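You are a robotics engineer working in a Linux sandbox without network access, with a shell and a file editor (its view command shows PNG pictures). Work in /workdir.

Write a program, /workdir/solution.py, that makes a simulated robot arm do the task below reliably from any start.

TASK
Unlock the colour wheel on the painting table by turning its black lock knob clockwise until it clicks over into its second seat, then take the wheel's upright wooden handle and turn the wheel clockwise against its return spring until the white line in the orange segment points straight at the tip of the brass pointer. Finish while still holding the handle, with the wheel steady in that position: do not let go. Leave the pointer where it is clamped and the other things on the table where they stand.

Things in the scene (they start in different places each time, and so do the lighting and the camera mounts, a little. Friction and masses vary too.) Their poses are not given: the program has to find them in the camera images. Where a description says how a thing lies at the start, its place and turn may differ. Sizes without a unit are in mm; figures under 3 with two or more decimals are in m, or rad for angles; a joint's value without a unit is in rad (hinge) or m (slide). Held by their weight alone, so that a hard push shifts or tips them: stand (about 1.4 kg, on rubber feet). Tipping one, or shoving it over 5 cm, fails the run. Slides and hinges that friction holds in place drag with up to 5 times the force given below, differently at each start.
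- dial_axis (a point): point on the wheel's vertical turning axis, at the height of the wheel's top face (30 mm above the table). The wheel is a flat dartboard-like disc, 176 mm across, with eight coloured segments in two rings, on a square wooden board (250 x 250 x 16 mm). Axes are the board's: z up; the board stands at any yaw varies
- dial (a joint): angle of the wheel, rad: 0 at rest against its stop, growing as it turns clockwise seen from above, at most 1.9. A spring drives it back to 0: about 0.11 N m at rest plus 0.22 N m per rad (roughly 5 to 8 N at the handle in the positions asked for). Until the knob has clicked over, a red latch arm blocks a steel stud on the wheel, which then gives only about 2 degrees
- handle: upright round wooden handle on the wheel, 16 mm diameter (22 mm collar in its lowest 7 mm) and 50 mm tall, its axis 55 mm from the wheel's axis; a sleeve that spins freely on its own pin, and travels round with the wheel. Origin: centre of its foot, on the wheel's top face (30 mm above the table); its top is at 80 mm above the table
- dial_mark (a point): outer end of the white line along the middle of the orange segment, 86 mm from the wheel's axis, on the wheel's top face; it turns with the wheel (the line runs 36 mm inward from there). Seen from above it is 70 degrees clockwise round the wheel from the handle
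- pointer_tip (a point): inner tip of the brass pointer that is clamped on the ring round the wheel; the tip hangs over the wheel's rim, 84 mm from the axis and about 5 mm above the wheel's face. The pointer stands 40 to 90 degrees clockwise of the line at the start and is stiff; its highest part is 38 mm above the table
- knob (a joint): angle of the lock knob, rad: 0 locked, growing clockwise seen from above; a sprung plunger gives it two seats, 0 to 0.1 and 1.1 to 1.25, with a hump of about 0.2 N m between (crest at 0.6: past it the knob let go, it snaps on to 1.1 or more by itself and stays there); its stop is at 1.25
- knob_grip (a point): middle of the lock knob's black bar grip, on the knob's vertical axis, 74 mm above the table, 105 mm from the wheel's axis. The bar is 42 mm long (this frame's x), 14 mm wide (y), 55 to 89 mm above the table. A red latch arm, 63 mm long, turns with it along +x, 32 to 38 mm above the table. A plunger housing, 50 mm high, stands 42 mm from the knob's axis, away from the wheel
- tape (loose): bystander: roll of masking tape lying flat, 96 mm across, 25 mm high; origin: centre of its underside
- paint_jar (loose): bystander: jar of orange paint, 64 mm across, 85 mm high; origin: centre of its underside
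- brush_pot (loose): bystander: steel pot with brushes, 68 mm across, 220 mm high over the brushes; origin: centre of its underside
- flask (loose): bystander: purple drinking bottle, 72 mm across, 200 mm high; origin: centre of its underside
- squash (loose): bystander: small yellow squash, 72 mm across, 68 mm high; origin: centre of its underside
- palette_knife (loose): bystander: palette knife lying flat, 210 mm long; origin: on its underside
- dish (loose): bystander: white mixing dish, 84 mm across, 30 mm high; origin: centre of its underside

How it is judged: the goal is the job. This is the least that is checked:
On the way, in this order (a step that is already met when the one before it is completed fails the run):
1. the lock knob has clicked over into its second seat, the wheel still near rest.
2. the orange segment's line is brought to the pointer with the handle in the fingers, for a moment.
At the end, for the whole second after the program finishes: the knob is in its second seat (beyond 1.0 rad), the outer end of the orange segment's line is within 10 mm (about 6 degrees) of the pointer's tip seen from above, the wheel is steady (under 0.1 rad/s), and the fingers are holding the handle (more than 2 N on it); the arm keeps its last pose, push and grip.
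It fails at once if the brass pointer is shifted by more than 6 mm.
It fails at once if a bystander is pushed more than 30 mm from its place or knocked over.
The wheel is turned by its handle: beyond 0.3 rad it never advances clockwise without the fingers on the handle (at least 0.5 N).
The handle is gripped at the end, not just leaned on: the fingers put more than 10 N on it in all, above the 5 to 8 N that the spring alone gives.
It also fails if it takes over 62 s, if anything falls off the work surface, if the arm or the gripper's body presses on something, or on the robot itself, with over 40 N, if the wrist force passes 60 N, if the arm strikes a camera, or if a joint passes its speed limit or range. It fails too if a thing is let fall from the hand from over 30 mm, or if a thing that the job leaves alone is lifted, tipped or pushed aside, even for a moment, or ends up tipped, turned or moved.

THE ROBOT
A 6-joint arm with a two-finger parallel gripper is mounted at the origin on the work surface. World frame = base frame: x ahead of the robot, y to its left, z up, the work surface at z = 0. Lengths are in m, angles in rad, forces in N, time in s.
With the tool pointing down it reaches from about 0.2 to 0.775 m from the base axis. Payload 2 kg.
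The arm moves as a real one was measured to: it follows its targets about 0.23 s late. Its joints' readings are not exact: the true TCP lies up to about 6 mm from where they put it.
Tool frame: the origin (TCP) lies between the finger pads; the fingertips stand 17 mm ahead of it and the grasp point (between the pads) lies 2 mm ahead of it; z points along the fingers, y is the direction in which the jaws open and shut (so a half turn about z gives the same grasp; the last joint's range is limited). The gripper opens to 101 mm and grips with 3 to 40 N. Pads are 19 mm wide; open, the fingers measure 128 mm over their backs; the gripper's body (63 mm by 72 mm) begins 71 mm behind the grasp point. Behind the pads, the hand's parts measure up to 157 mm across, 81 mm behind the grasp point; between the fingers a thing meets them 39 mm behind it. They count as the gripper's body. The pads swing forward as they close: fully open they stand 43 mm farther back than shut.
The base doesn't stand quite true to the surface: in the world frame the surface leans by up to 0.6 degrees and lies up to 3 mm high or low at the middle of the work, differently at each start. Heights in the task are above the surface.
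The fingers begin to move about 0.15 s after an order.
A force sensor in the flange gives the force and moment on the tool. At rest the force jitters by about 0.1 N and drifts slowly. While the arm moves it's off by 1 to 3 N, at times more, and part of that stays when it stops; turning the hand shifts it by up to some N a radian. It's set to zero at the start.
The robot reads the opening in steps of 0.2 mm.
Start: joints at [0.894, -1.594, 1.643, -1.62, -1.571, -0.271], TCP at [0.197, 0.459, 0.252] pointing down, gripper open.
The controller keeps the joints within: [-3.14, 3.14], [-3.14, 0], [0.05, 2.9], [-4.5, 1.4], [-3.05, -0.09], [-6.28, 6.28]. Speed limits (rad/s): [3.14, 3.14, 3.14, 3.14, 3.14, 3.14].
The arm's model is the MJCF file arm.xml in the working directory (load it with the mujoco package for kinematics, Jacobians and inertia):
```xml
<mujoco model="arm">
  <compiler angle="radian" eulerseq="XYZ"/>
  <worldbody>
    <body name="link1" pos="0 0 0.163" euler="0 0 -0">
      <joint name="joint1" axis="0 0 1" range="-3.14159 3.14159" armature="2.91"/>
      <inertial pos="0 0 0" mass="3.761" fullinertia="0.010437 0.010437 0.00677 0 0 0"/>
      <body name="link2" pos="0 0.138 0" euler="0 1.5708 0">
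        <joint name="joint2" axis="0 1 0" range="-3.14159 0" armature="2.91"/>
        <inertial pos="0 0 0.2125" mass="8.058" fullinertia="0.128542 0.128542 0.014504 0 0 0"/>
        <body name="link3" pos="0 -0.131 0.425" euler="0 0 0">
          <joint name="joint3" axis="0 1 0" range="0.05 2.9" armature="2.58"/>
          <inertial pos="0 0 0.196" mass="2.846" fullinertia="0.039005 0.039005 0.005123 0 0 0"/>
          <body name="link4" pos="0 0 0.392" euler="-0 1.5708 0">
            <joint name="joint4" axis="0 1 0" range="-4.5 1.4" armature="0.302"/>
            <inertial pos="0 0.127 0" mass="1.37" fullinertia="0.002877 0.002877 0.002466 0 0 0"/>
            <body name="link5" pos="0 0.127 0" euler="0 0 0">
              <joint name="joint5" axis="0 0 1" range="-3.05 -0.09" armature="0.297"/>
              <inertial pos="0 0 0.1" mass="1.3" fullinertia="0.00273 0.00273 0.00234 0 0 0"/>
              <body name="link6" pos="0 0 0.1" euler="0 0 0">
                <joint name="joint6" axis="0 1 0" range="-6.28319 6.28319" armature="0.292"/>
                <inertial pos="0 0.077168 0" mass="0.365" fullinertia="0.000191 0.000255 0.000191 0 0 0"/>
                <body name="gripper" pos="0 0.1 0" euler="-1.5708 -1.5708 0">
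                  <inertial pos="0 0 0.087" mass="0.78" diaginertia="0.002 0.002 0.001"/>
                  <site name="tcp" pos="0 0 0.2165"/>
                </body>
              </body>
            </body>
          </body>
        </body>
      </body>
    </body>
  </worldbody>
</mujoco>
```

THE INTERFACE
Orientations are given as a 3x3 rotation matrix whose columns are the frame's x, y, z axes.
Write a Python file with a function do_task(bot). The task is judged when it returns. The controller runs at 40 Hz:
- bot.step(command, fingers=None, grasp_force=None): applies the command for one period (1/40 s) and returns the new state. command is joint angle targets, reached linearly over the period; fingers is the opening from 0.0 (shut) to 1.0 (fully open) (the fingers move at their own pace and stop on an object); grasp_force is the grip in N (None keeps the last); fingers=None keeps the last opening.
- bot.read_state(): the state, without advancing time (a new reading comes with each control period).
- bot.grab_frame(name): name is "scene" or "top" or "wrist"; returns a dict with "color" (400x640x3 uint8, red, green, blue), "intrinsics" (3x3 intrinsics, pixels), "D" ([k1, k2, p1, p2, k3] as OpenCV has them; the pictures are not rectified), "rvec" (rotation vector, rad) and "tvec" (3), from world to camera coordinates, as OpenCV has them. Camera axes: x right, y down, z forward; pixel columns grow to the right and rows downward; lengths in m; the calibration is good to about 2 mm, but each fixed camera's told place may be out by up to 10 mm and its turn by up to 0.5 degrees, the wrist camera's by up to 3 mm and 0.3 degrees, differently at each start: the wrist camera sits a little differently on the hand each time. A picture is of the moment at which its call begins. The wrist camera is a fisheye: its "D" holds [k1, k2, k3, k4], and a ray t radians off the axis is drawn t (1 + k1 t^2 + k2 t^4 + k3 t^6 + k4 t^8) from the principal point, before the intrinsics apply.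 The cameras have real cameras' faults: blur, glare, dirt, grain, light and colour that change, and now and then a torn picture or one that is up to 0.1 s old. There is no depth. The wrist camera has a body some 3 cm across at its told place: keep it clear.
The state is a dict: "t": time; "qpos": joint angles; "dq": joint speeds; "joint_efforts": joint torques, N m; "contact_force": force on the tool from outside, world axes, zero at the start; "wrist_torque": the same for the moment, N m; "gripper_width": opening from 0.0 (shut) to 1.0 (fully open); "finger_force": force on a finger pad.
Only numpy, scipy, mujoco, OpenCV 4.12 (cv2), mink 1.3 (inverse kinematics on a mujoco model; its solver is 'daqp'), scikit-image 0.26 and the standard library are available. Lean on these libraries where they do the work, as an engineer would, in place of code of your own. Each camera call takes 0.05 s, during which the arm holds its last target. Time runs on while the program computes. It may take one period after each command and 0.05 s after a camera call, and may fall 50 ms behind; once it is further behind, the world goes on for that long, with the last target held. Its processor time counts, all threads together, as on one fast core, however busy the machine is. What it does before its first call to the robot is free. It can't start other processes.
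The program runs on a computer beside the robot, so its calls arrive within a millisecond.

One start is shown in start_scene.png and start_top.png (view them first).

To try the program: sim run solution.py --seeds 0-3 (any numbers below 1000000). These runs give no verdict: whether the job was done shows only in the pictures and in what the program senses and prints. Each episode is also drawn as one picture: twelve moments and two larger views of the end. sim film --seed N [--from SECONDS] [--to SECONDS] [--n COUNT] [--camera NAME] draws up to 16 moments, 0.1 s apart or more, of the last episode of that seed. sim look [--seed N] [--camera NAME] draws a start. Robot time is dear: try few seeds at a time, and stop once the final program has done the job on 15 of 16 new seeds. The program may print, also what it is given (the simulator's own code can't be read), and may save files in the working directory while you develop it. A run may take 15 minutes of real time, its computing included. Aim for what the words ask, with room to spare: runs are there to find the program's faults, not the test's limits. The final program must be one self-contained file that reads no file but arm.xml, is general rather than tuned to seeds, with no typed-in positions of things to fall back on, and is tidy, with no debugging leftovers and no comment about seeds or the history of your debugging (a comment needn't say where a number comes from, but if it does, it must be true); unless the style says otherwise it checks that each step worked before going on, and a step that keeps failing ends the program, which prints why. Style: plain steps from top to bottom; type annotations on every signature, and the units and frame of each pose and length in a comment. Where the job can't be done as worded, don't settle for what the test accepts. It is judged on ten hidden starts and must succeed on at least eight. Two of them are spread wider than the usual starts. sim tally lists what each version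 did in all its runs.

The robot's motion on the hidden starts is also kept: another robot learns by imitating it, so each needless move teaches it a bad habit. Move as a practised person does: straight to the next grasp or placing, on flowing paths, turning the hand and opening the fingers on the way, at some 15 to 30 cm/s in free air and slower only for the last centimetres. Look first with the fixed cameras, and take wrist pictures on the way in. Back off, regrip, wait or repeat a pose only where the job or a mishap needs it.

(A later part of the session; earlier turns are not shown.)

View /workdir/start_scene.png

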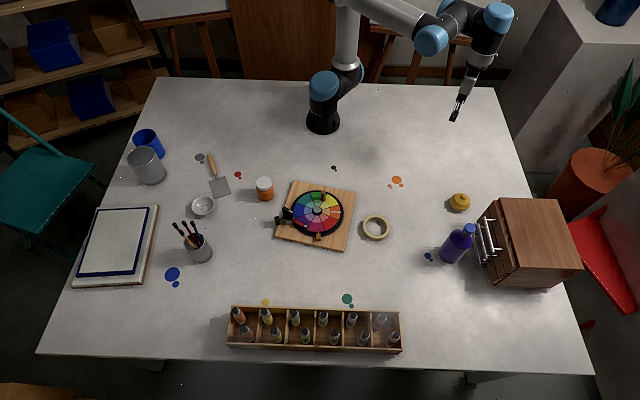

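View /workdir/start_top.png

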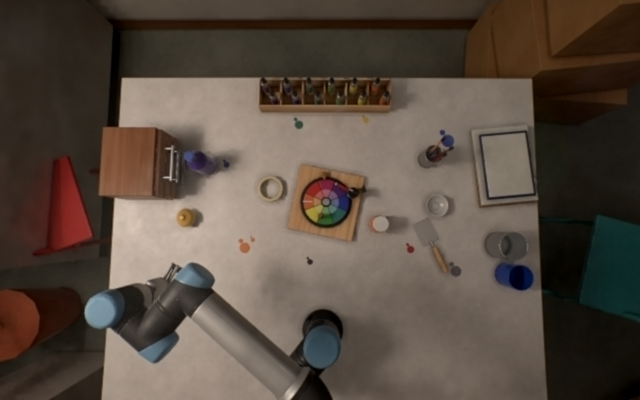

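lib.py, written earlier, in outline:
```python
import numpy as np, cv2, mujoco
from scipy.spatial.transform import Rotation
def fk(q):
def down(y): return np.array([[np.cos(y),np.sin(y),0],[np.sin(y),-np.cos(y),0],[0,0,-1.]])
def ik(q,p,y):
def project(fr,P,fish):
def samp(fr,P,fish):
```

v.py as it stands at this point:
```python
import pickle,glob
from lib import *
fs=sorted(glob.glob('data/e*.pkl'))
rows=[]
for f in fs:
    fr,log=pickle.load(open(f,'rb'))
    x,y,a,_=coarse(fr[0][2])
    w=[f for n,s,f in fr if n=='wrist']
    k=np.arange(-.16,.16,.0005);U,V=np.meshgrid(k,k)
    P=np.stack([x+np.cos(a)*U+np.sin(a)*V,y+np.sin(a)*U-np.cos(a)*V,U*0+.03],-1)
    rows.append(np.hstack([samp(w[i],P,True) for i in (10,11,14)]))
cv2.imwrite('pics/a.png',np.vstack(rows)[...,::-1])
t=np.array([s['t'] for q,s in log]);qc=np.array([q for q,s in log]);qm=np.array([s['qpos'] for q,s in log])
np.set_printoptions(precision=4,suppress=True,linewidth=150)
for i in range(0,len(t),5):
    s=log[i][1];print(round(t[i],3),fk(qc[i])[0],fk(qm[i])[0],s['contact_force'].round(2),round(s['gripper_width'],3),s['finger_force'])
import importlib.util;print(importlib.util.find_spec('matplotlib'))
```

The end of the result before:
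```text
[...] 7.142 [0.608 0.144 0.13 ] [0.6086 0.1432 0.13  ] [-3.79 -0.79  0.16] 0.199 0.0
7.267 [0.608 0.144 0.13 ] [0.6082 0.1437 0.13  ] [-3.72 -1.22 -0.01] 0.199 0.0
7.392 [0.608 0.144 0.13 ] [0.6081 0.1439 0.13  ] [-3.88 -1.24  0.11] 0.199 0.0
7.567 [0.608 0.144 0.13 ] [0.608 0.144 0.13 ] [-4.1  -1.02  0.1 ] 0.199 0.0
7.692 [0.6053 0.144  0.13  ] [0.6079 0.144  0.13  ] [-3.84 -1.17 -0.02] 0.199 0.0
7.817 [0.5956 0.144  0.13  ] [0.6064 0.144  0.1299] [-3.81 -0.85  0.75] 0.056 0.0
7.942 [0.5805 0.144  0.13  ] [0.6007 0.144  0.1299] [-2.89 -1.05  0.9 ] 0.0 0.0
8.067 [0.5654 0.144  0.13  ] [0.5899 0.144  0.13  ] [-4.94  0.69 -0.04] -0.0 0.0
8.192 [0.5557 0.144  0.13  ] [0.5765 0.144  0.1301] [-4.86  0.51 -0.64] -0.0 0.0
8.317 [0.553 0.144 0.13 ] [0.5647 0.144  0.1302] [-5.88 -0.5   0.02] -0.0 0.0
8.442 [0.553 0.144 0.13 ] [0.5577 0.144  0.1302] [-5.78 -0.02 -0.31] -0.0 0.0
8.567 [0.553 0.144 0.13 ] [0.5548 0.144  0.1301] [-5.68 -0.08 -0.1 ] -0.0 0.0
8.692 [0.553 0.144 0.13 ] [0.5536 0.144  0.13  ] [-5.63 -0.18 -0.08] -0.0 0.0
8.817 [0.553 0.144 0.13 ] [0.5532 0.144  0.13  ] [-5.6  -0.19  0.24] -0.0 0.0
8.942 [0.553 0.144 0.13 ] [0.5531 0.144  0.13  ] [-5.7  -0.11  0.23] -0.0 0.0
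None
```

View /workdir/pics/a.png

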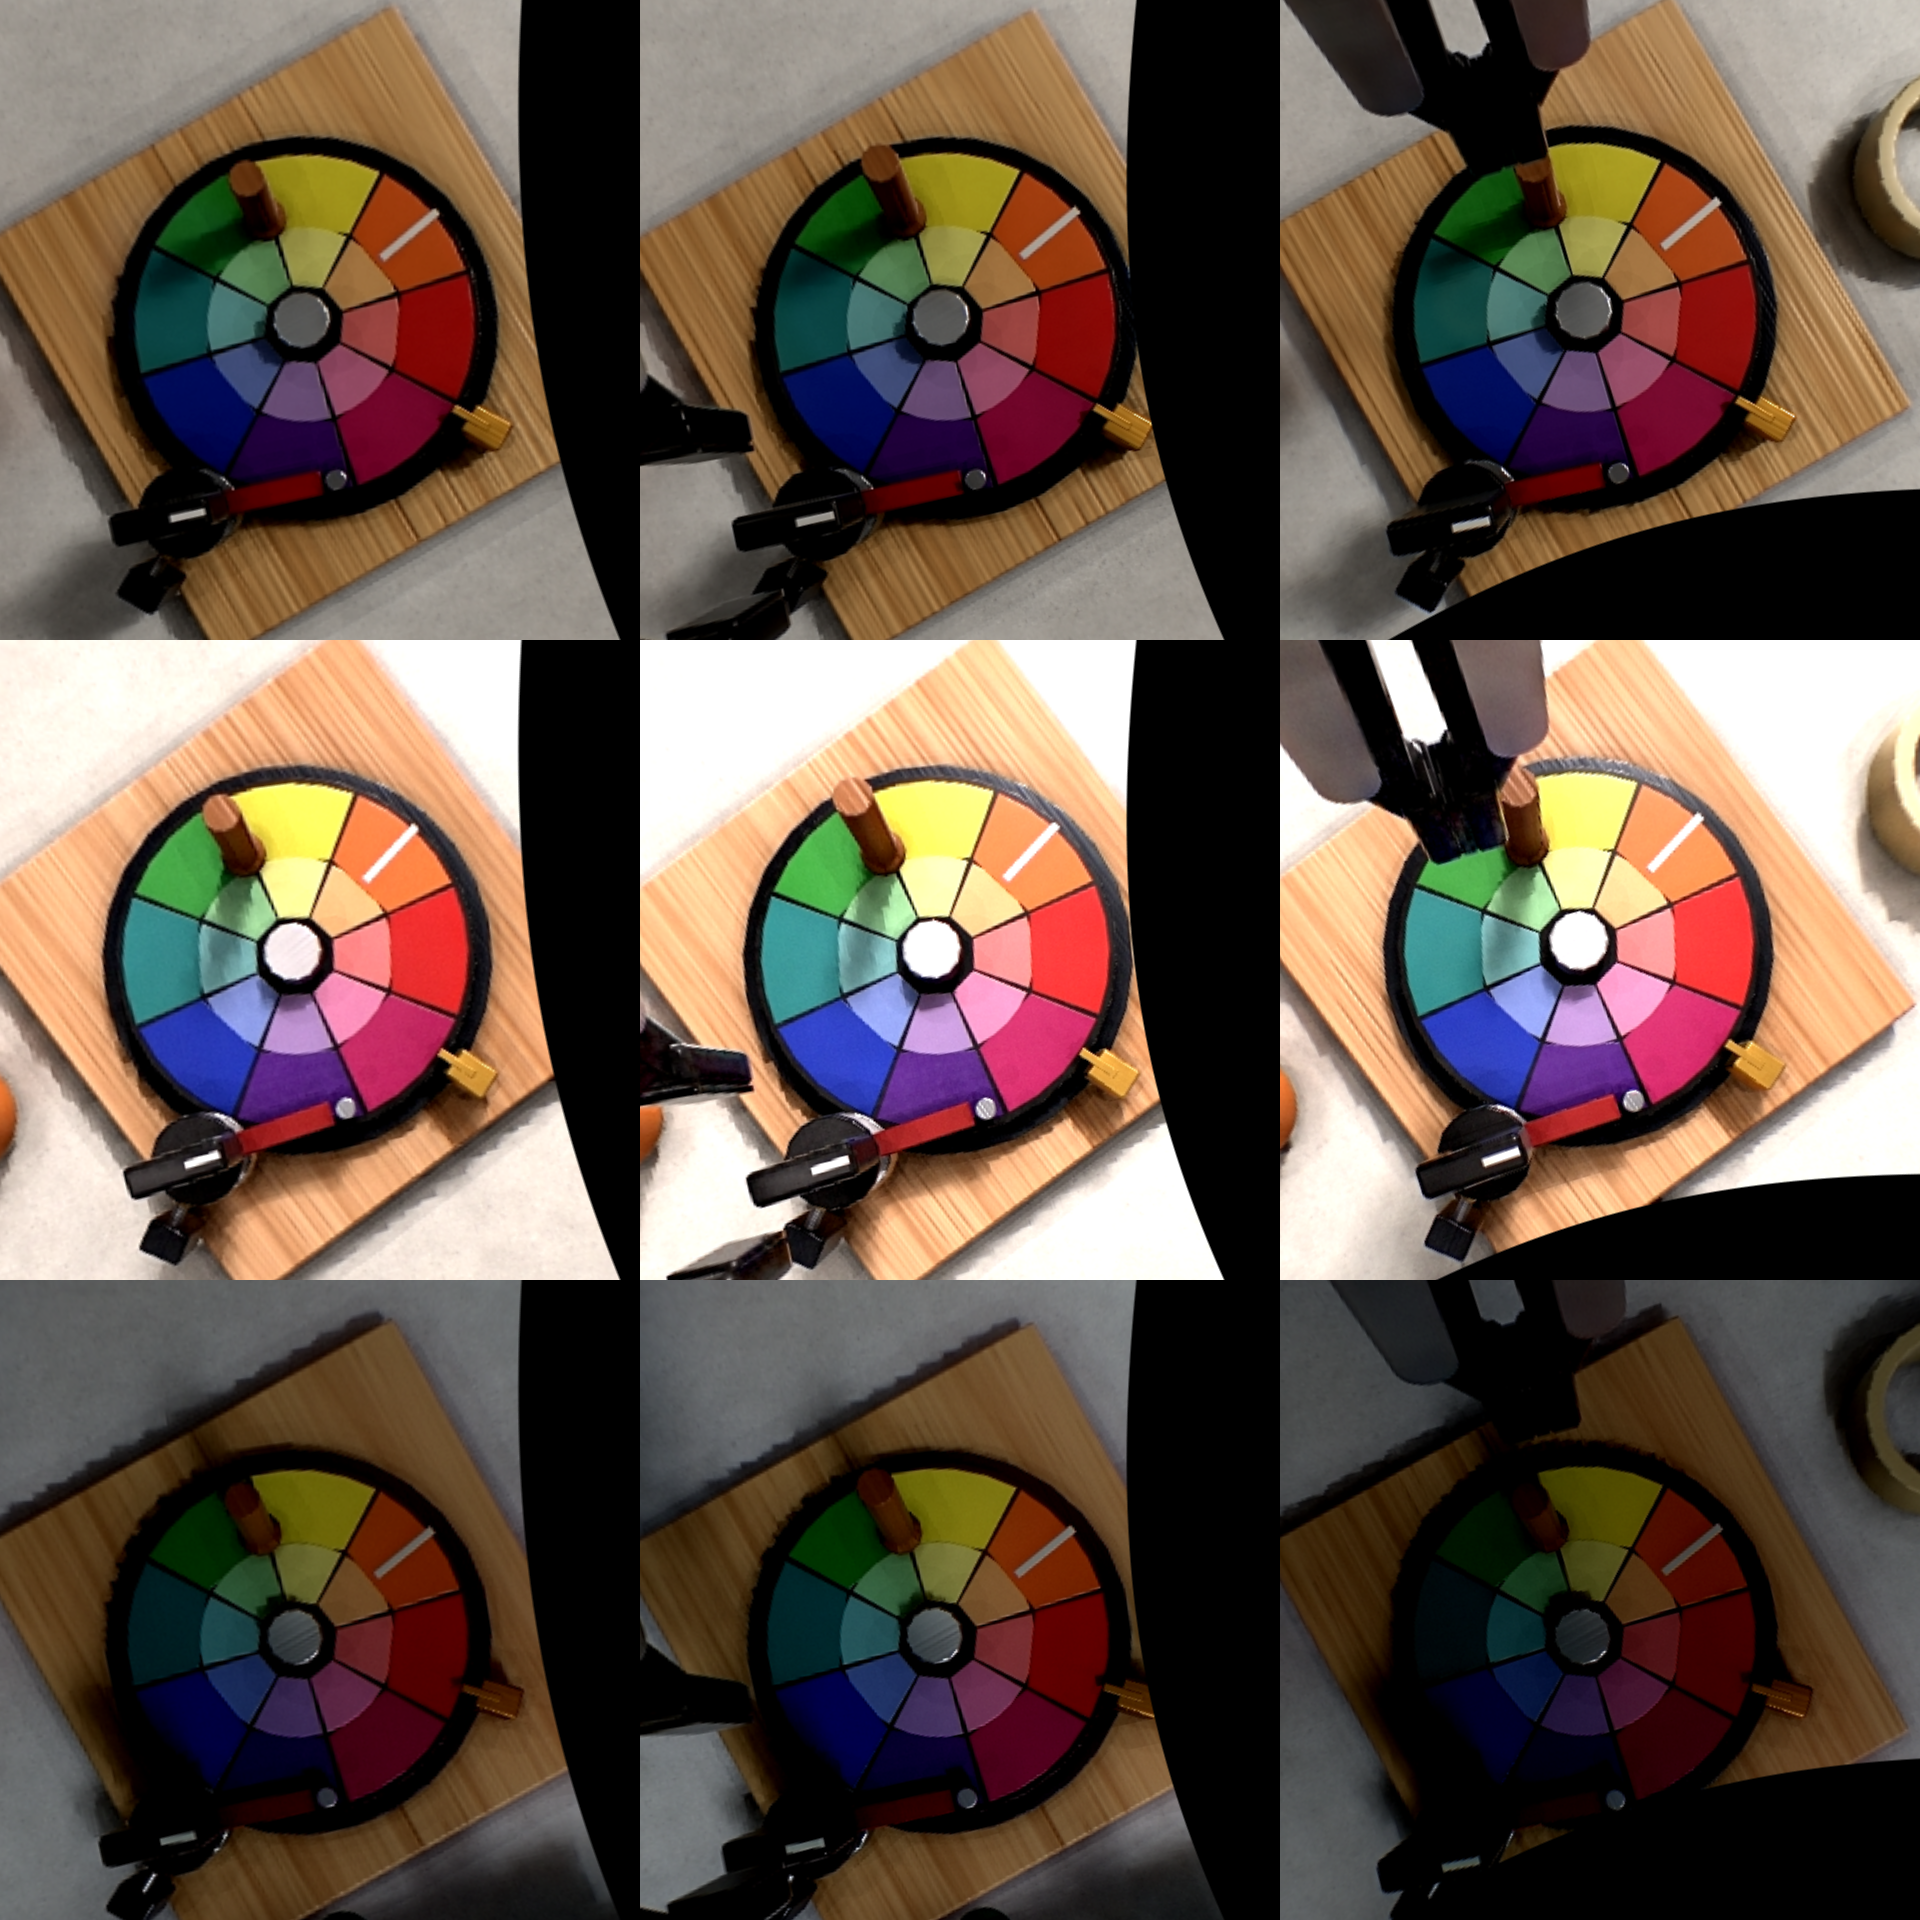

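```bash
cd /workdir; cat > v.py <<'E'
import pickle,glob
from lib import *
fs=sorted(glob.glob('data/e*.pkl'))
rows=[]
for f in fs:
    fr,log=pickle.load(open(f,'rb'))
    w=[f['color'] for n,s,f in fr if n=='wrist']
    g=lambda im:cv2.resize((255*(im/255.)**.5).astype(np.uint8),None,fx=7,fy=7,interpolation=cv2.INTER_NEAREST)
    rows.append(np.hstack([g(w[0][232:302,200:262]),g(w[0][232:302,420:482]),g(w[11][205:275,272:412])]))
cv2.imwrite('pics/a.png',np.vstack(rows)[...,::-1])
n,s,f=fr[1];p,R=fk(s['qpos'])
for x in (.0095,-.0095):
  for z in(-.026,-.05):
    print(x,z,project(f,np.array([p+R@[x,y,z] for y in(-.0505,.0505)]),True).round(1).tolist())
E
python v.py
```

View /workdir/pics/a.png

```text
0.0095 -0.026 [[446.0, 99.2], [442.5, 115.2]]
0.0095 -0.05 [[447.7, 94.3], [444.3, 110.2]]
-0.0095 -0.026 [[441.3, 97.6], [437.5, 113.5]]
-0.0095 -0.05 [[442.9, 92.7], [439.2, 108.5]]
```

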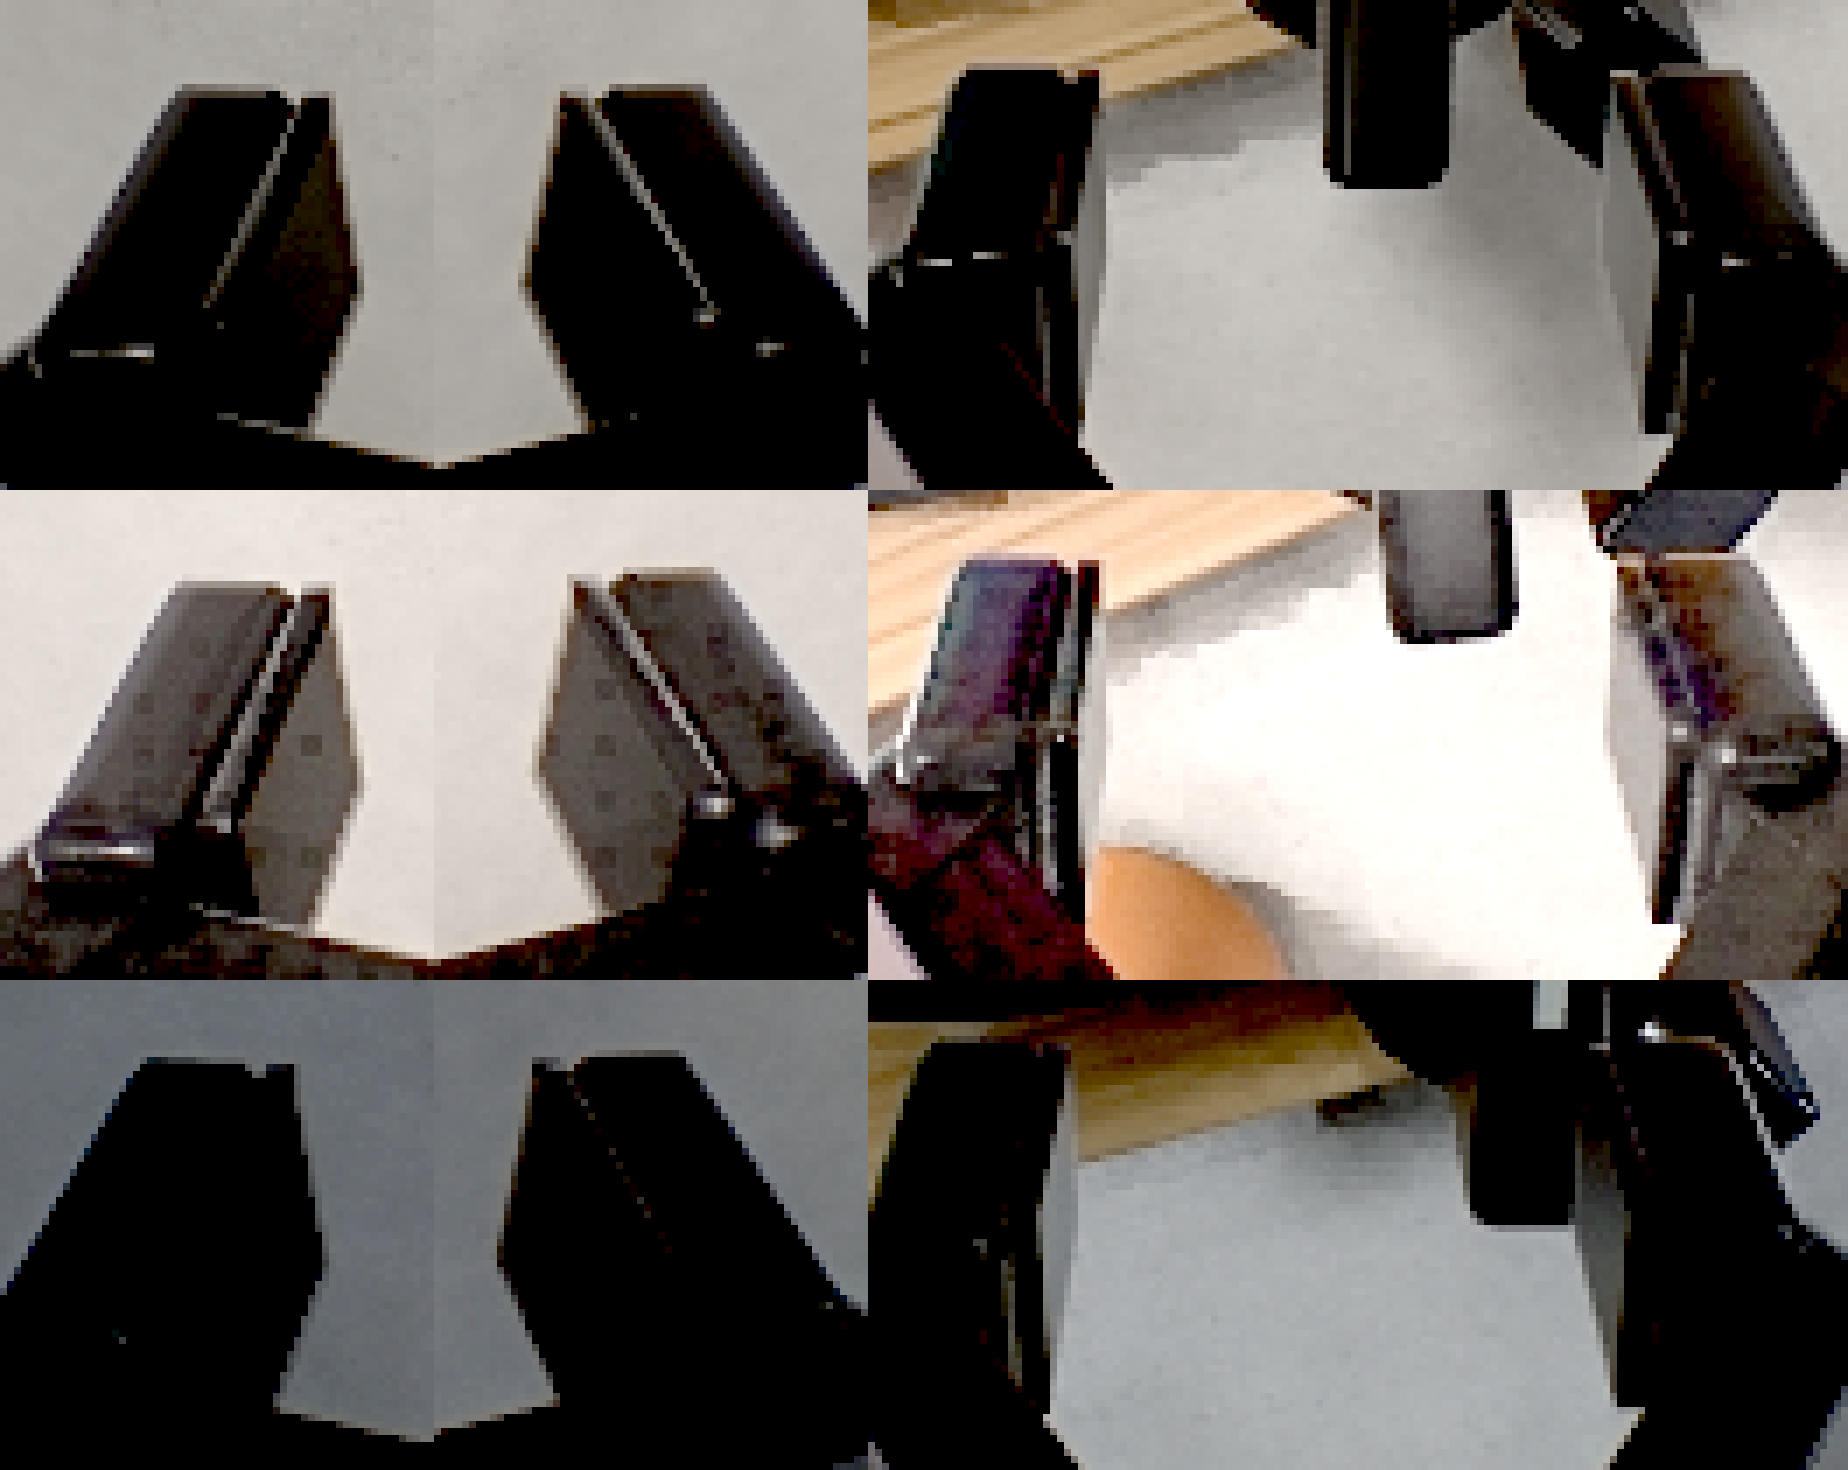

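```bash
cd /workdir; cat > v.py <<'E'
import pickle,glob
from lib import *
np.set_printoptions(precision=2,suppress=True,linewidth=150)
fs=sorted(glob.glob('data/e*.pkl'))
fr,log=pickle.load(open(fs[0],'rb'))
n,s,f=fr[2];p,R=fk(s['qpos'])
for x in (.0095,-.0095):
  for z in(-.026,-.05):
    print(x,z,project(f,np.array([p+R@[x,y,z] for y in(-.0505,.0505)]),True).round(1).tolist())
for f in fs:
    fr,log=pickle.load(open(f,'rb'))
    for n,s,f in fr[2:4]:
        g=f['color'].astype(float).mean(-1)
        print(g[236:252,232],g[236:252,450],g[258,242:256],g[258,428:442],sep='\n');print()
E
python v.py
```

```text
0.0095 -0.026 [[243.2, 238.3], [433.9, 237.8]]
0.0095 -0.05 [[230.6, 264.4], [448.5, 263.3]]
-0.0095 -0.026 [[248.0, 267.5], [428.2, 266.7]]
-0.0095 -0.05 [[237.5, 295.4], [440.6, 293.9]]
[111.   109.33 112.67 112.67 109.33 115.67 116.33 117.    62.67  14.67   0.     0.     0.     0.     0.     0.  ]
[117.   117.67 119.67 119.67 119.67 118.33 122.   130.33  31.67   4.33   0.     0.     0.     0.     0.     0.  ]
[  0.     2.33   2.33   3.     1.67   0.67   4.67  67.33 115.33 111.   109.67 111.67 113.   114.  ]
[113.   114.67 113.   113.   114.   116.67 120.67  54.67   3.67   0.     0.     0.     0.     0.  ]

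[115.67 113.67 117.33 116.33 113.67 119.   121.33 122.    66.67  16.33   0.     0.     0.     0.     0.     0.  ]
[121.33 121.67 122.67 124.33 122.67 122.67 127.   133.67  33.67   5.67   0.     0.     0.67   0.     0.     0.  ]
[  0.     4.     3.     4.     3.67   2.     5.67  68.67 118.33 114.   114.67 115.   117.67 118.33]
[117.67 117.67 117.33 116.33 119.   121.67 125.33  55.67   3.67   0.33   0.     0.     0.     0.33]

[207.33 210.   205.   204.67 202.67 200.67 198.   201.33 202.    87.    37.67  27.    26.33  27.33  26.    26.  ]
[188.   188.   184.33 183.   182.33 182.33 188.33 107.33  40.33  13.67  14.67  13.67  17.67  14.    18.    12.67]
[  0.    13.67  33.33  38.    31.    31.33  56.67 156.33 199.33 192.33 194.33 195.33 192.67 194.67]
[181.   177.67 179.   179.   181.   184.67 187.33 186.67 168.   103.67  27.    29.67  29.33  32.33]

[205.67 209.   208.33 206.33 205.67 203.33 200.67 202.67 204.67  81.    40.33  28.67  27.33  25.67  28.67  25.67]
[189.   188.   183.67 183.   183.67 180.33 190.67 107.    42.33  14.67   9.67  14.    19.33  14.    13.33  11.33]
[  0.33  11.67  31.67  33.    31.67  30.67  49.67 152.67 197.   195.33 194.67 194.   192.   193.33]
[181.   177.   178.67 182.33 181.   181.67 186.   187.33 169.33 101.33  27.33  31.    28.67  31.33]

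[47.   48.33 47.33 46.67 46.67 47.67 51.67 36.33  0.    0.    0.    0.    0.    0.    0.    0.  ]
[58.33 59.33 59.33 57.   58.67 64.   22.67  0.    0.    0.    0.    0.    0.    0.    0.    0.  ]
[ 0.    0.   36.   46.67 45.33 47.33 44.67 47.   47.33 47.67 47.67 47.   49.67 49.  ]
[55.67 56.67 56.33 25.67  0.    0.    0.    0.    0.    0.    0.    0.    0.    0.  ]

[47.33 48.   47.   47.67 47.33 47.67 50.67 36.33  0.    0.    0.    0.    0.    0.    0.    0.  ]
[57.67 57.67 57.67 57.67 58.67 62.   22.33  0.    0.    0.    0.    0.    0.    0.    0.    0.  ]
[ 0.    0.   35.33 47.33 46.67 46.   45.33 47.67 46.67 48.33 48.33 48.33 50.33 47.67]
[54.   54.33 56.   25.67  0.    0.    0.    0.    0.    0.    0.    0.    0.    0.  ]
```

```bash
cd /workdir; cat > fit.py <<'E'
from lib import *
from scipy.optimize import least_squares
from scipy.ndimage import gaussian_filter1d
RIM=0.085
def unit(a): return np.stack([np.cos(a),np.sin(a),0*a],-1)
sa,sr=[g.ravel() for g in np.meshgrid(np.radians(22.5+45*np.arange(8)),[.028,.035,.042,.056,.063,.070,.077])]
ra=np.radians((45*np.arange(8)[:,None]+[-15,-7.5,0,7.5,15]).ravel())
PTS=np.r_[unit(sa)*sr[:,None],unit(ra)*RIM];NRM=np.r_[unit(sa+np.pi/2),unit(ra)];SP=np.arange(len(PTS))<len(sa)
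def rz(a): return np.array([[np.cos(a),-np.sin(a),0],[np.sin(a),np.cos(a),0],[0,0,1]])
def fit(fr,w,dbg=False):
    w=np.array(w,float);R=cv2.Rodrigues(fr['rvec'])[0];eye=-R.T@fr['tvec']
    for reach in (.012,.004,.003):
        st=.0004;o=np.arange(-reach-.003,reach+.003,st)
        T=np.cross(NRM,[0,0,1])
        P=PTS[:,None,None]+NRM[:,None,None]*o[:,None]+T[:,None,None]*np.array([-.002,0,.002])[:,None,None]
        P=P@rz(w[3]).T+w[:3]
        v=samp(fr,P.reshape(len(PTS),-1,3),True).reshape(len(PTS),3,-1,3).max(-1).mean(1)
        v=gaussian_filter1d(v,1.2,axis=1);k=6
        l,c,r=v[:,:-2*k],v[:,k:-k],v[:,2*k:]
        g=-np.gradient(v,axis=1)[:,k:-k]
        sc=np.where(SP[:,None],(np.sqrt(l*r)-c),g*4)
        i=sc[:,1:-1].argmax(1)+1;n=np.arange(len(i));a,b,cc=sc[n,i-1],sc[n,i],sc[n,i+1]
        ok=(b>=a)&(b>=cc)&(b>4)&(b>.15*l[n,i])
        off=o[k:-k][i]+st*.5*(a-cc)/np.minimum(a-2*b+cc,-1e-6)
        E=((PTS+NRM*off[:,None])@rz(w[3]).T+w[:3])[ok];ray=E-eye
        def res(u):
            X=(eye+ray*((u[2]-eye[2])/ray[:,2:])-u[:3])@rz(u[3])
            return ((X-PTS[ok])*NRM[ok]).sum(1)*1000
        s=least_squares(res,w,loss='cauchy',f_scale=reach*120,x_scale=[1,1,1,10],max_nfev=12,ftol=1e-3);w=s.x
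    inl=abs(s.fun)<.8
    return w,inl[SP[ok]].sum(),inl[~SP[ok]].sum(),s.fun[inl].std()
if __name__=='__main__':
  import pickle,glob,time
  np.set_printoptions(precision=2,suppress=True,linewidth=150)
  rows=[]
  for f in sorted(glob.glob('data/e*.pkl')):
    fr,log=pickle.load(open(f,'rb'))
    c=(np.array(coarse(fr[0][2]))+coarse(fr[1][2]))/2;print(c*[1000,1000,57.3,1])
    W=[(s,f) for n,s,f in fr if n=='wrist'];row=[]
    for i in range(6,15):
        s,f=W[i];t=time.time();w,a,b,e=fit(f,[c[0],c[1],.03,c[2]+.75]);print(i,fk(s['qpos'])[0]*1000,w*[1000,1000,1000,57.296],a,b,round(e,2),round(time.time()-t,3))
        if i in(10,11,13):
            k=np.arange(-.035,.035,.000125);U,V=np.meshgrid(k,k)
            kb=np.radians(-160);P=np.stack([U,-V,U*0],-1)@rz(np.radians(-27)).T+[.105*np.cos(kb),.105*np.sin(kb),.059]
            im=samp(f,P@rz(w[3]).T+w[:3],True);im=(255*(im/255)**.5).astype(np.uint8);im[280]=im[:,280]=(0,255,0);im[[280-56,280+56]]=im[:,[280-168,280+168]]=(255,0,0);row.append(im)
    rows.append(np.hstack(row))
  cv2.imwrite('pics/a.png',np.vstack(rows)[...,::-1])
E
python fit.py
```

View /workdir/pics/a.png

```text
[508.    68.    57.66   0.21]
6 [386.96 201.13 224.66] [510.81  57.98  30.91  97.33] 14 15 0.3 0.017
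7 [460.49  97.89 214.03] [509.15  58.11  29.47  97.31] 14 18 0.31 0.011
8 [515.62  18.92 205.75] [509.58  56.93  32.    97.28] 15 22 0.38 0.012
9 [544.26 -22.45 201.15] [509.49  55.78  29.75  97.27] 52 35 0.27 0.011
10 [551.7  -33.18 200.  ] [509.    56.14  29.04  97.41] 52 34 0.19 0.011
11 [551.72 -33.19 130.02] [508.67  56.44  29.98  97.43] 51 34 0.21 0.013
12 [551.71 -33.19 130.01] [508.68  56.44  30.    97.43] 51 34 0.21 0.012
13 [512.02  63.96 130.  ] [505.07  57.25  31.04  97.31] 46 27 0.12 0.011
14 [457.07  64.   130.  ] [505.16  58.99  31.23  97.35] 52 32 0.15 0.012
[506.   -22.    28.46   0.17]
6 [361.72 151.19 224.7 ] [509.78 -22.23  37.48  72.51] 1 16 0.33 0.014
7 [424.45  28.55 214.12] [509.06 -25.71  40.7   69.6 ] 4 14 0.35 0.013
8 [471.1  -65.38 205.87] [509.61 -28.75  42.72  71.38] 10 14 0.43 0.011
9 [ 495.31 -114.59  201.18] [509.01 -28.45  35.78  71.47] 37 27 0.36 0.009
10 [ 501.62 -127.35  199.99] [508.35 -27.76  34.06  71.72] 52 33 0.19 0.01
11 [ 501.63 -127.37  130.01] [508.55 -27.69  35.15  71.73] 52 34 0.18 0.011
12 [ 501.64 -127.38  130.01] [508.55 -27.69  35.15  71.73] 52 33 0.16 0.011
13 [519.99 -24.05 130.  ] [506.57 -25.44  35.01  71.75] 50 28 0.2 0.01
14 [465.07 -23.99 130.01] [507.53 -23.77  35.54  71.72] 52 30 0.2 0.012
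[618.   138.    70.78   0.17]
6 [448.47 250.62 224.99] [629.02 125.07  22.6  110.61] 10 15 0.4 0.012
7 [547.15 166.29 214.41] [624.18 127.15  22.04 110.62] 13 13 0.26 0.011
8 [621.49 101.8  205.89] [622.3  128.3   29.2  110.36] 15 18 0.39 0.011
9 [660.08  68.03 201.15] [623.73 126.29  29.39 110.37] 51 22 0.3 0.013
10 [670.08  59.34 200.01] [623.07 126.71  29.22 110.44] 53 30 0.19 0.012
11 [670.1   59.32 130.01] [622.98 127.04  30.55 110.46] 52 30 0.16 0.013
12 [670.09  59.31 130.  ] [622.98 127.04  30.57 110.46] 52 30 0.17 0.014
13 [608.04 143.96 130.  ] [622.29 128.85  30.85 110.44] 52 23 0.17 0.012
14 [553.07 144.   130.02] [623.18 130.48  30.78 110.42] 53 28 0.19 0.013
```

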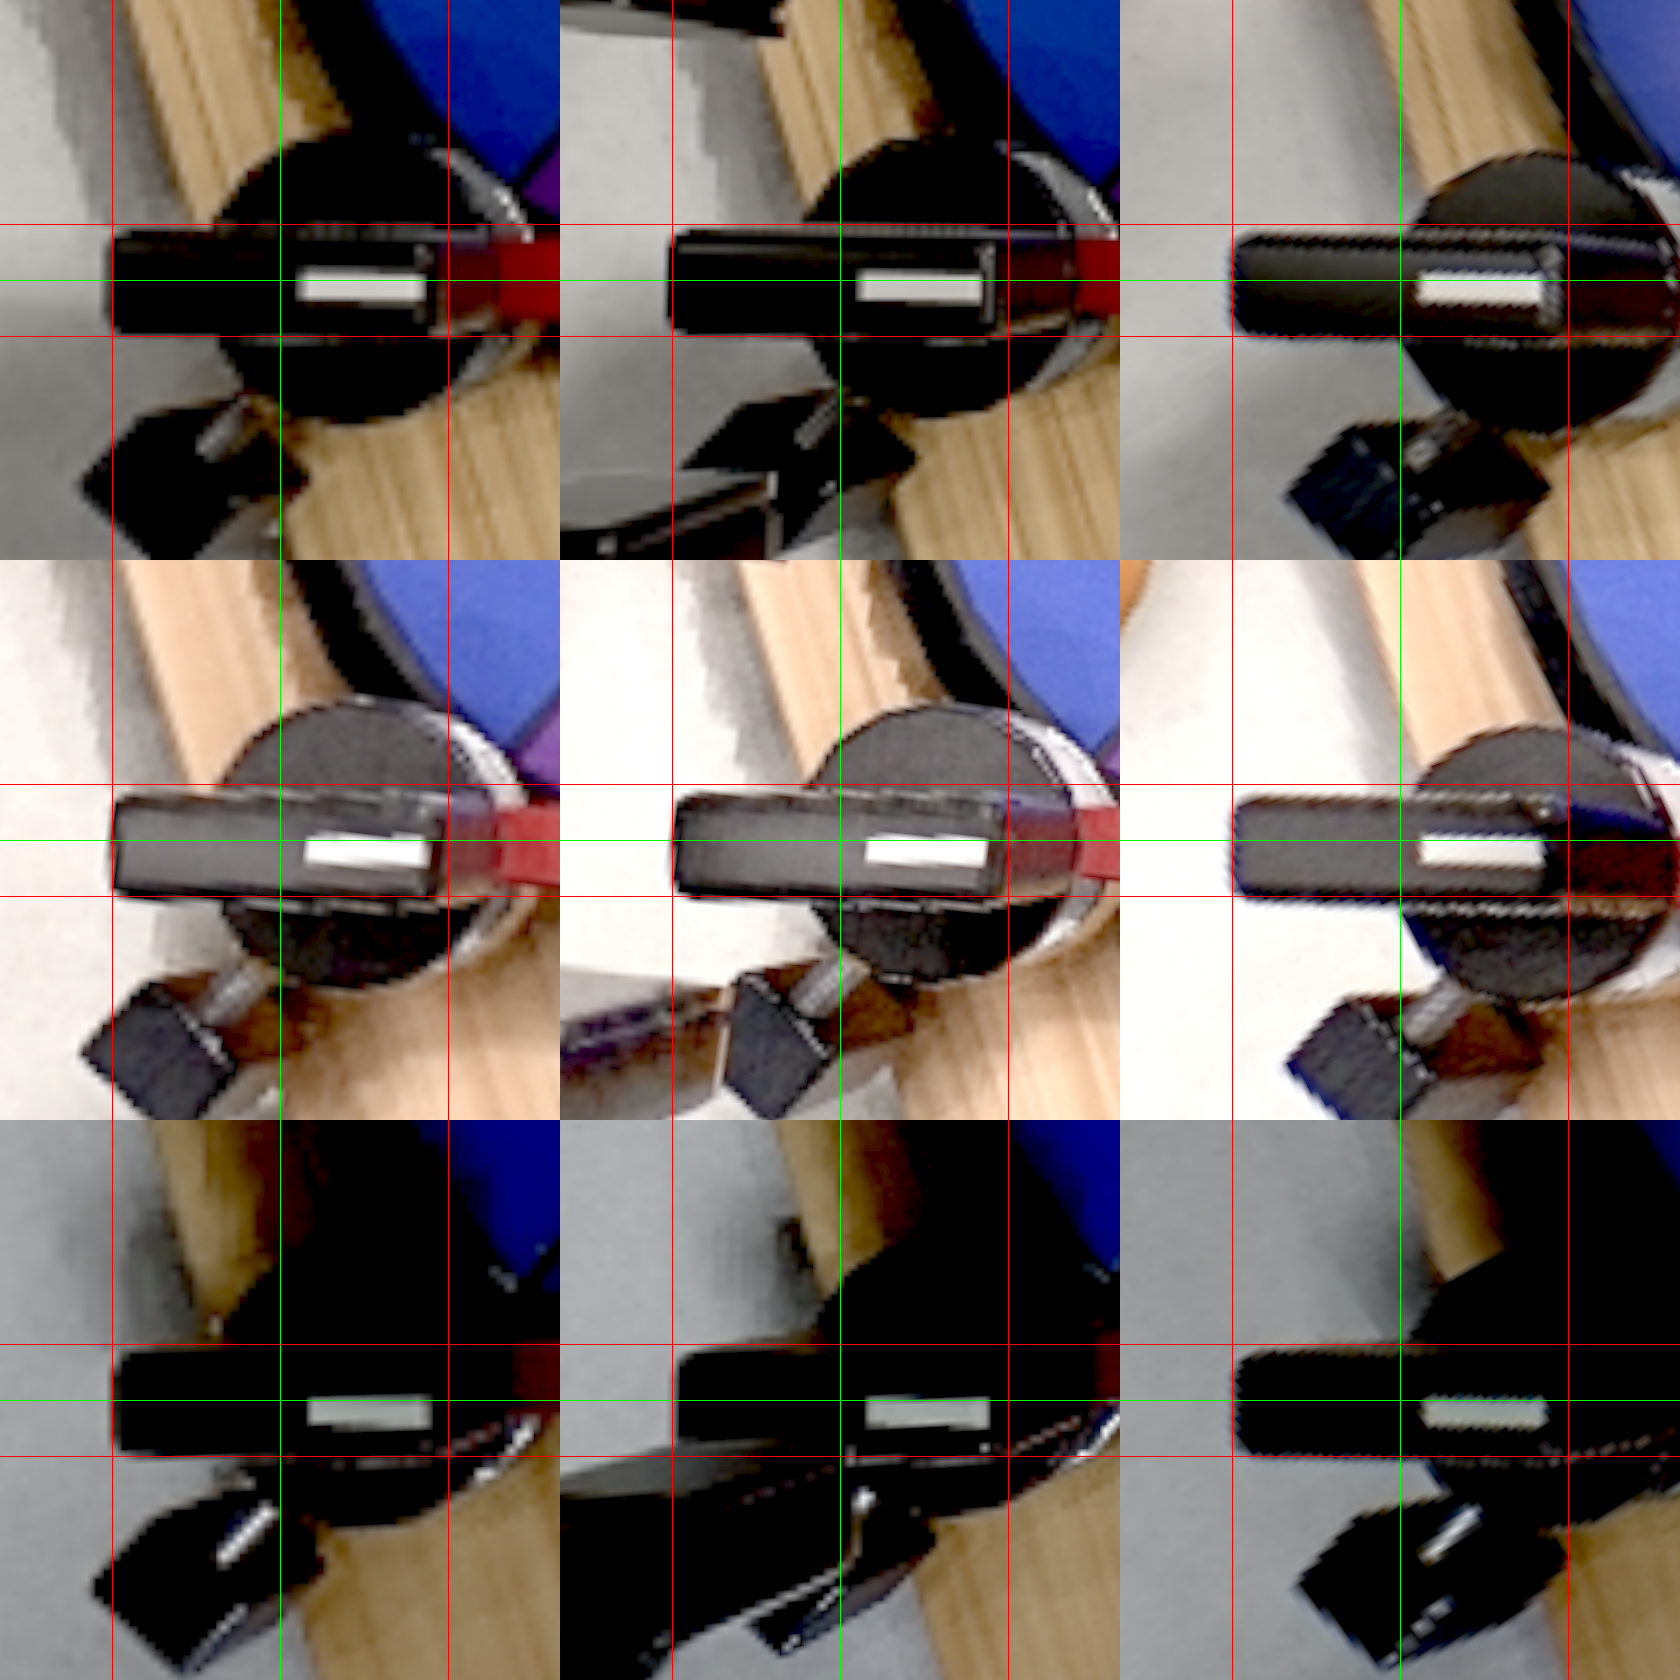

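```bash
cd /workdir; python - <<'E'
s=open('explore.py').read()
a=s.index("    kb=a+");
s=s[:a]+'''    yaw=a+.2
    mv(np.r_[x,y,.115,yaw+.6],2.6,0,.45);mv(cur,.7);grab('wrist')
    for d in (-.7,-2.0):
        mv(np.r_[x,y,.115,yaw+d],1.0);mv(cur,.7);grab('wrist')
    mv(np.r_[x,y,.25,yaw+d],.8);mv(cur,.7);grab('wrist')
    pickle.dump((frames,log),open(f'data/c{time.time():.3f}.pkl','wb'))
'''
open('explore2.py','w').write(s)
E
sim run explore2.py --seeds 3-7 | grep -v drawn
cat > cal.py <<'E'
from fit import *
import pickle,glob
np.set_printoptions(precision=2,suppress=True,linewidth=150)
def tip(img,u,v):
    g=img[v-14:v+22,u-30:u+31].max(-1).astype(np.float32)
    g=cv2.resize(g,None,fx=5,fy=5,interpolation=cv2.INTER_LINEAR)
    th=(np.median(g[:15])+np.median(g[-60:,130:175]))/2
    dark=cv2.morphologyEx((g<th).astype(np.uint8),cv2.MORPH_CLOSE,np.ones((1,21),np.uint8))
    lab=cv2.connectedComponents(dark)[1];m=lab==lab[-40,152]
    top=np.argmax(m.sum(1)>=60);c=np.flatnonzero(m[top+30])
    return np.array([u-30+((c[0]+c[-1])/2-2)/5,v-14+(top-2.5)/5,(c[-1]-c[0]+1)/5])
if __name__=='__main__':
  rows=[]
  for f in sorted(glob.glob('data/[ce]*.pkl')):
    fr,log=pickle.load(open(f,'rb'))
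    c=(np.array(coarse(fr[0][2]))+coarse(fr[1][2]))/2
    W=[(s,f) for n,s,f in fr if n=='wrist']
    L,Rr=tip(W[0][1]['color'],235,243),tip(W[0][1]['color'],446,243)
    print(L,Rr,'mid',(L+Rr)[:2]/2,'sep',Rr[0]-L[0])
    if '/e' in f: continue
    A=[];b=[]
    for s,f in W[2:]:
        w,a,bb,e=fit(f,[c[0],c[1],.03,c[2]+.72]);print('   ',w*[1000,1000,1000,57.296],a,bb,(c[:3]-w[[0,1,3]])*[1000,1000,57.3])
        R=fk(s['qpos'])[1];A.append(np.c_[np.eye(2),-R[:2,:2]]);b.append(w[:2])
        if len(A)==1:
            th,r=np.meshgrid(np.radians(np.arange(30,-120,-.125)),np.arange(.11,.045,-.00025))
            rows.append(samp(f,unit(th+w[3])*r[...,None]+w[:3],True));rows[-1][[96,240],::4]=(0,255,0)
    sol,res,*_=np.linalg.lstsq(np.vstack(A[:3]),np.concatenate(b[:3]),rcond=None);print('   offset',sol[2:]*1000,np.sqrt(res)*1000)
  cv2.imwrite('pics/a.png',np.vstack(rows)[...,::-1])
E
python cal.py
```

View /workdir/pics/a.png

```text
seed 3: ran (10.17 s, 0.28 s of it while the program computed)
  peaks (forces smoothed over 0.04 s; joint_speed as a share of its limit): {'wrist_N': 0.98, 'joint_speed': 0.68}
  printed:
    0.5440000000000004 0.020000000000000462 69.36483698928059 0.20112063941819622 69.60073740813839
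seed 4: ran (10.16 s, 0.26 s of it while the program computed)
  peaks (forces smoothed over 0.04 s; joint_speed as a share of its limit): {'wrist_N': 1.0, 'joint_speed': 0.68}
  printed:
    0.4920000000000003 0.0680000000000005 61.66924004738113 0.19473007783104473 60.12455888396538
seed 5: ran (10.15 s, 0.25 s of it while the program computed)
  peaks (forces smoothed over 0.04 s; joint_speed as a share of its limit): {'wrist_N': 0.98, 'joint_speed': 0.68}
  printed:
    0.6000000000000004 0.0600000000000005 60.78294861076313 0.1595637084188487 61.28034350392965
seed 6: ran (10.17 s, 0.27 s of it while the program computed)
  peaks (forces smoothed over 0.04 s; joint_speed as a share of its limit): {'wrist_N': 0.95, 'joint_speed': 0.68}
  printed:
    0.4920000000000003 0.0640000000000005 42.33567470772394 0.21590753528906612 44.82670596972852
seed 7: ran (10.07 s, 0.17 s of it while the program computed)
  peaks (forces smoothed over 0.04 s; joint_speed as a share of its limit): {'wrist_N': 0.98, 'joint_speed': 0.68}
  printed:
    0.5440000000000004 0.1880000000000006 62.24442770260516 0.19603624682320567 59.61473706433062
5 run
[232.1 241.5  26.8] [450.7 240.5  26. ] mid [341.4 241. ] sep 218.6
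    [554.7   26.43  31.76 109.08] 52 31 [ -6.7   -0.43 -39.6 ]
    [552.21  24.82  31.18 109.06] 46 30 [ -4.21   1.18 -39.58]
    [550.06  27.08  31.27 109.21] 50 27 [ -2.06  -1.08 -39.73]
    [550.06  27.    28.09 109.19] 51 34 [ -2.06  -1.   -39.71]
   offset [ 1.84 -1.65] [0.14]
[234.  235.9  27. ] [450.6 235.5  25.8] mid [342.3 235.7] sep 216.60000000000002
    [612.33  64.49  29.83 102.09] 54 29 [-10.33  -4.49 -41.07]
    [611.05  61.43  29.6  102.11] 48 27 [ -9.05  -1.43 -41.08]
    [607.95  61.89  29.74 102.21] 52 23 [ -5.95  -1.89 -41.18]
    [607.97  61.33  26.63 102.15] 51 30 [ -5.97  -1.33 -41.12]
   offset [ 0.09 -2.65] [0.1]
[233.4 243.1  26.2] [453.1 241.5  25.2] mid [343.25 242.3 ] sep 219.70000000000002
    [494.82  61.13  36.25  85.44] 52 33 [ -2.82   2.87 -41.86]
    [491.24  60.12  36.41  85.4 ] 48 33 [  0.76   3.88 -41.82]
    [489.24  63.5   36.08  85.38] 51 29 [  2.76   0.5  -41.8 ]
    [489.29  63.29  33.49  85.39] 52 34 [  2.71   0.71 -41.81]
   offset [ 1.86 -2.54] [0.09]
[233.9 238.7  26.4] [448.7 237.3  25.2] mid [341.3 238. ] sep 214.79999999999998
    [495.22  68.95  45.35  99.5 ] 7 3 [ -3.22  -2.95 -38.6 ]
    [509.52  59.66  32.2   99.5 ] 50 29 [-17.52   6.34 -38.6 ]
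    [507.52  61.91  31.78  99.51] 53 29 [-15.52   4.09 -38.61]
    [507.62  61.69  29.44  99.5 ] 52 34 [-15.62   4.31 -38.6 ]
   offset [-6.3   0.77] [8.82]
[231.  241.7  26.6] [448.7 240.5  26. ] mid [339.85 241.1 ] sep 217.7
    [553.07 179.14  35.76 102.27] 50 30 [-13.07   8.86 -41.35]
    [549.86 178.8   35.62 102.33] 47 31 [ -9.86   9.2  -41.41]
    [548.86 181.81  35.71 102.52] 53 31 [ -8.86   6.19 -41.59]
    [548.66 181.56  33.03 102.46] 52 34 [ -8.66   6.44 -41.53]
   offset [ 2.39 -1.05] [0.08]
[234.2 244.3  26.2] [449.7 243.7  25.6] mid [341.95 244.  ] sep 215.5
[234.2 244.9  26.2] [451.6 243.3  25.4] mid [342.9 244.1] sep 217.40000000000003
[228.8 243.3  26.6] [446.  242.5  26.6] mid [337.4 242.9] sep 217.2
```

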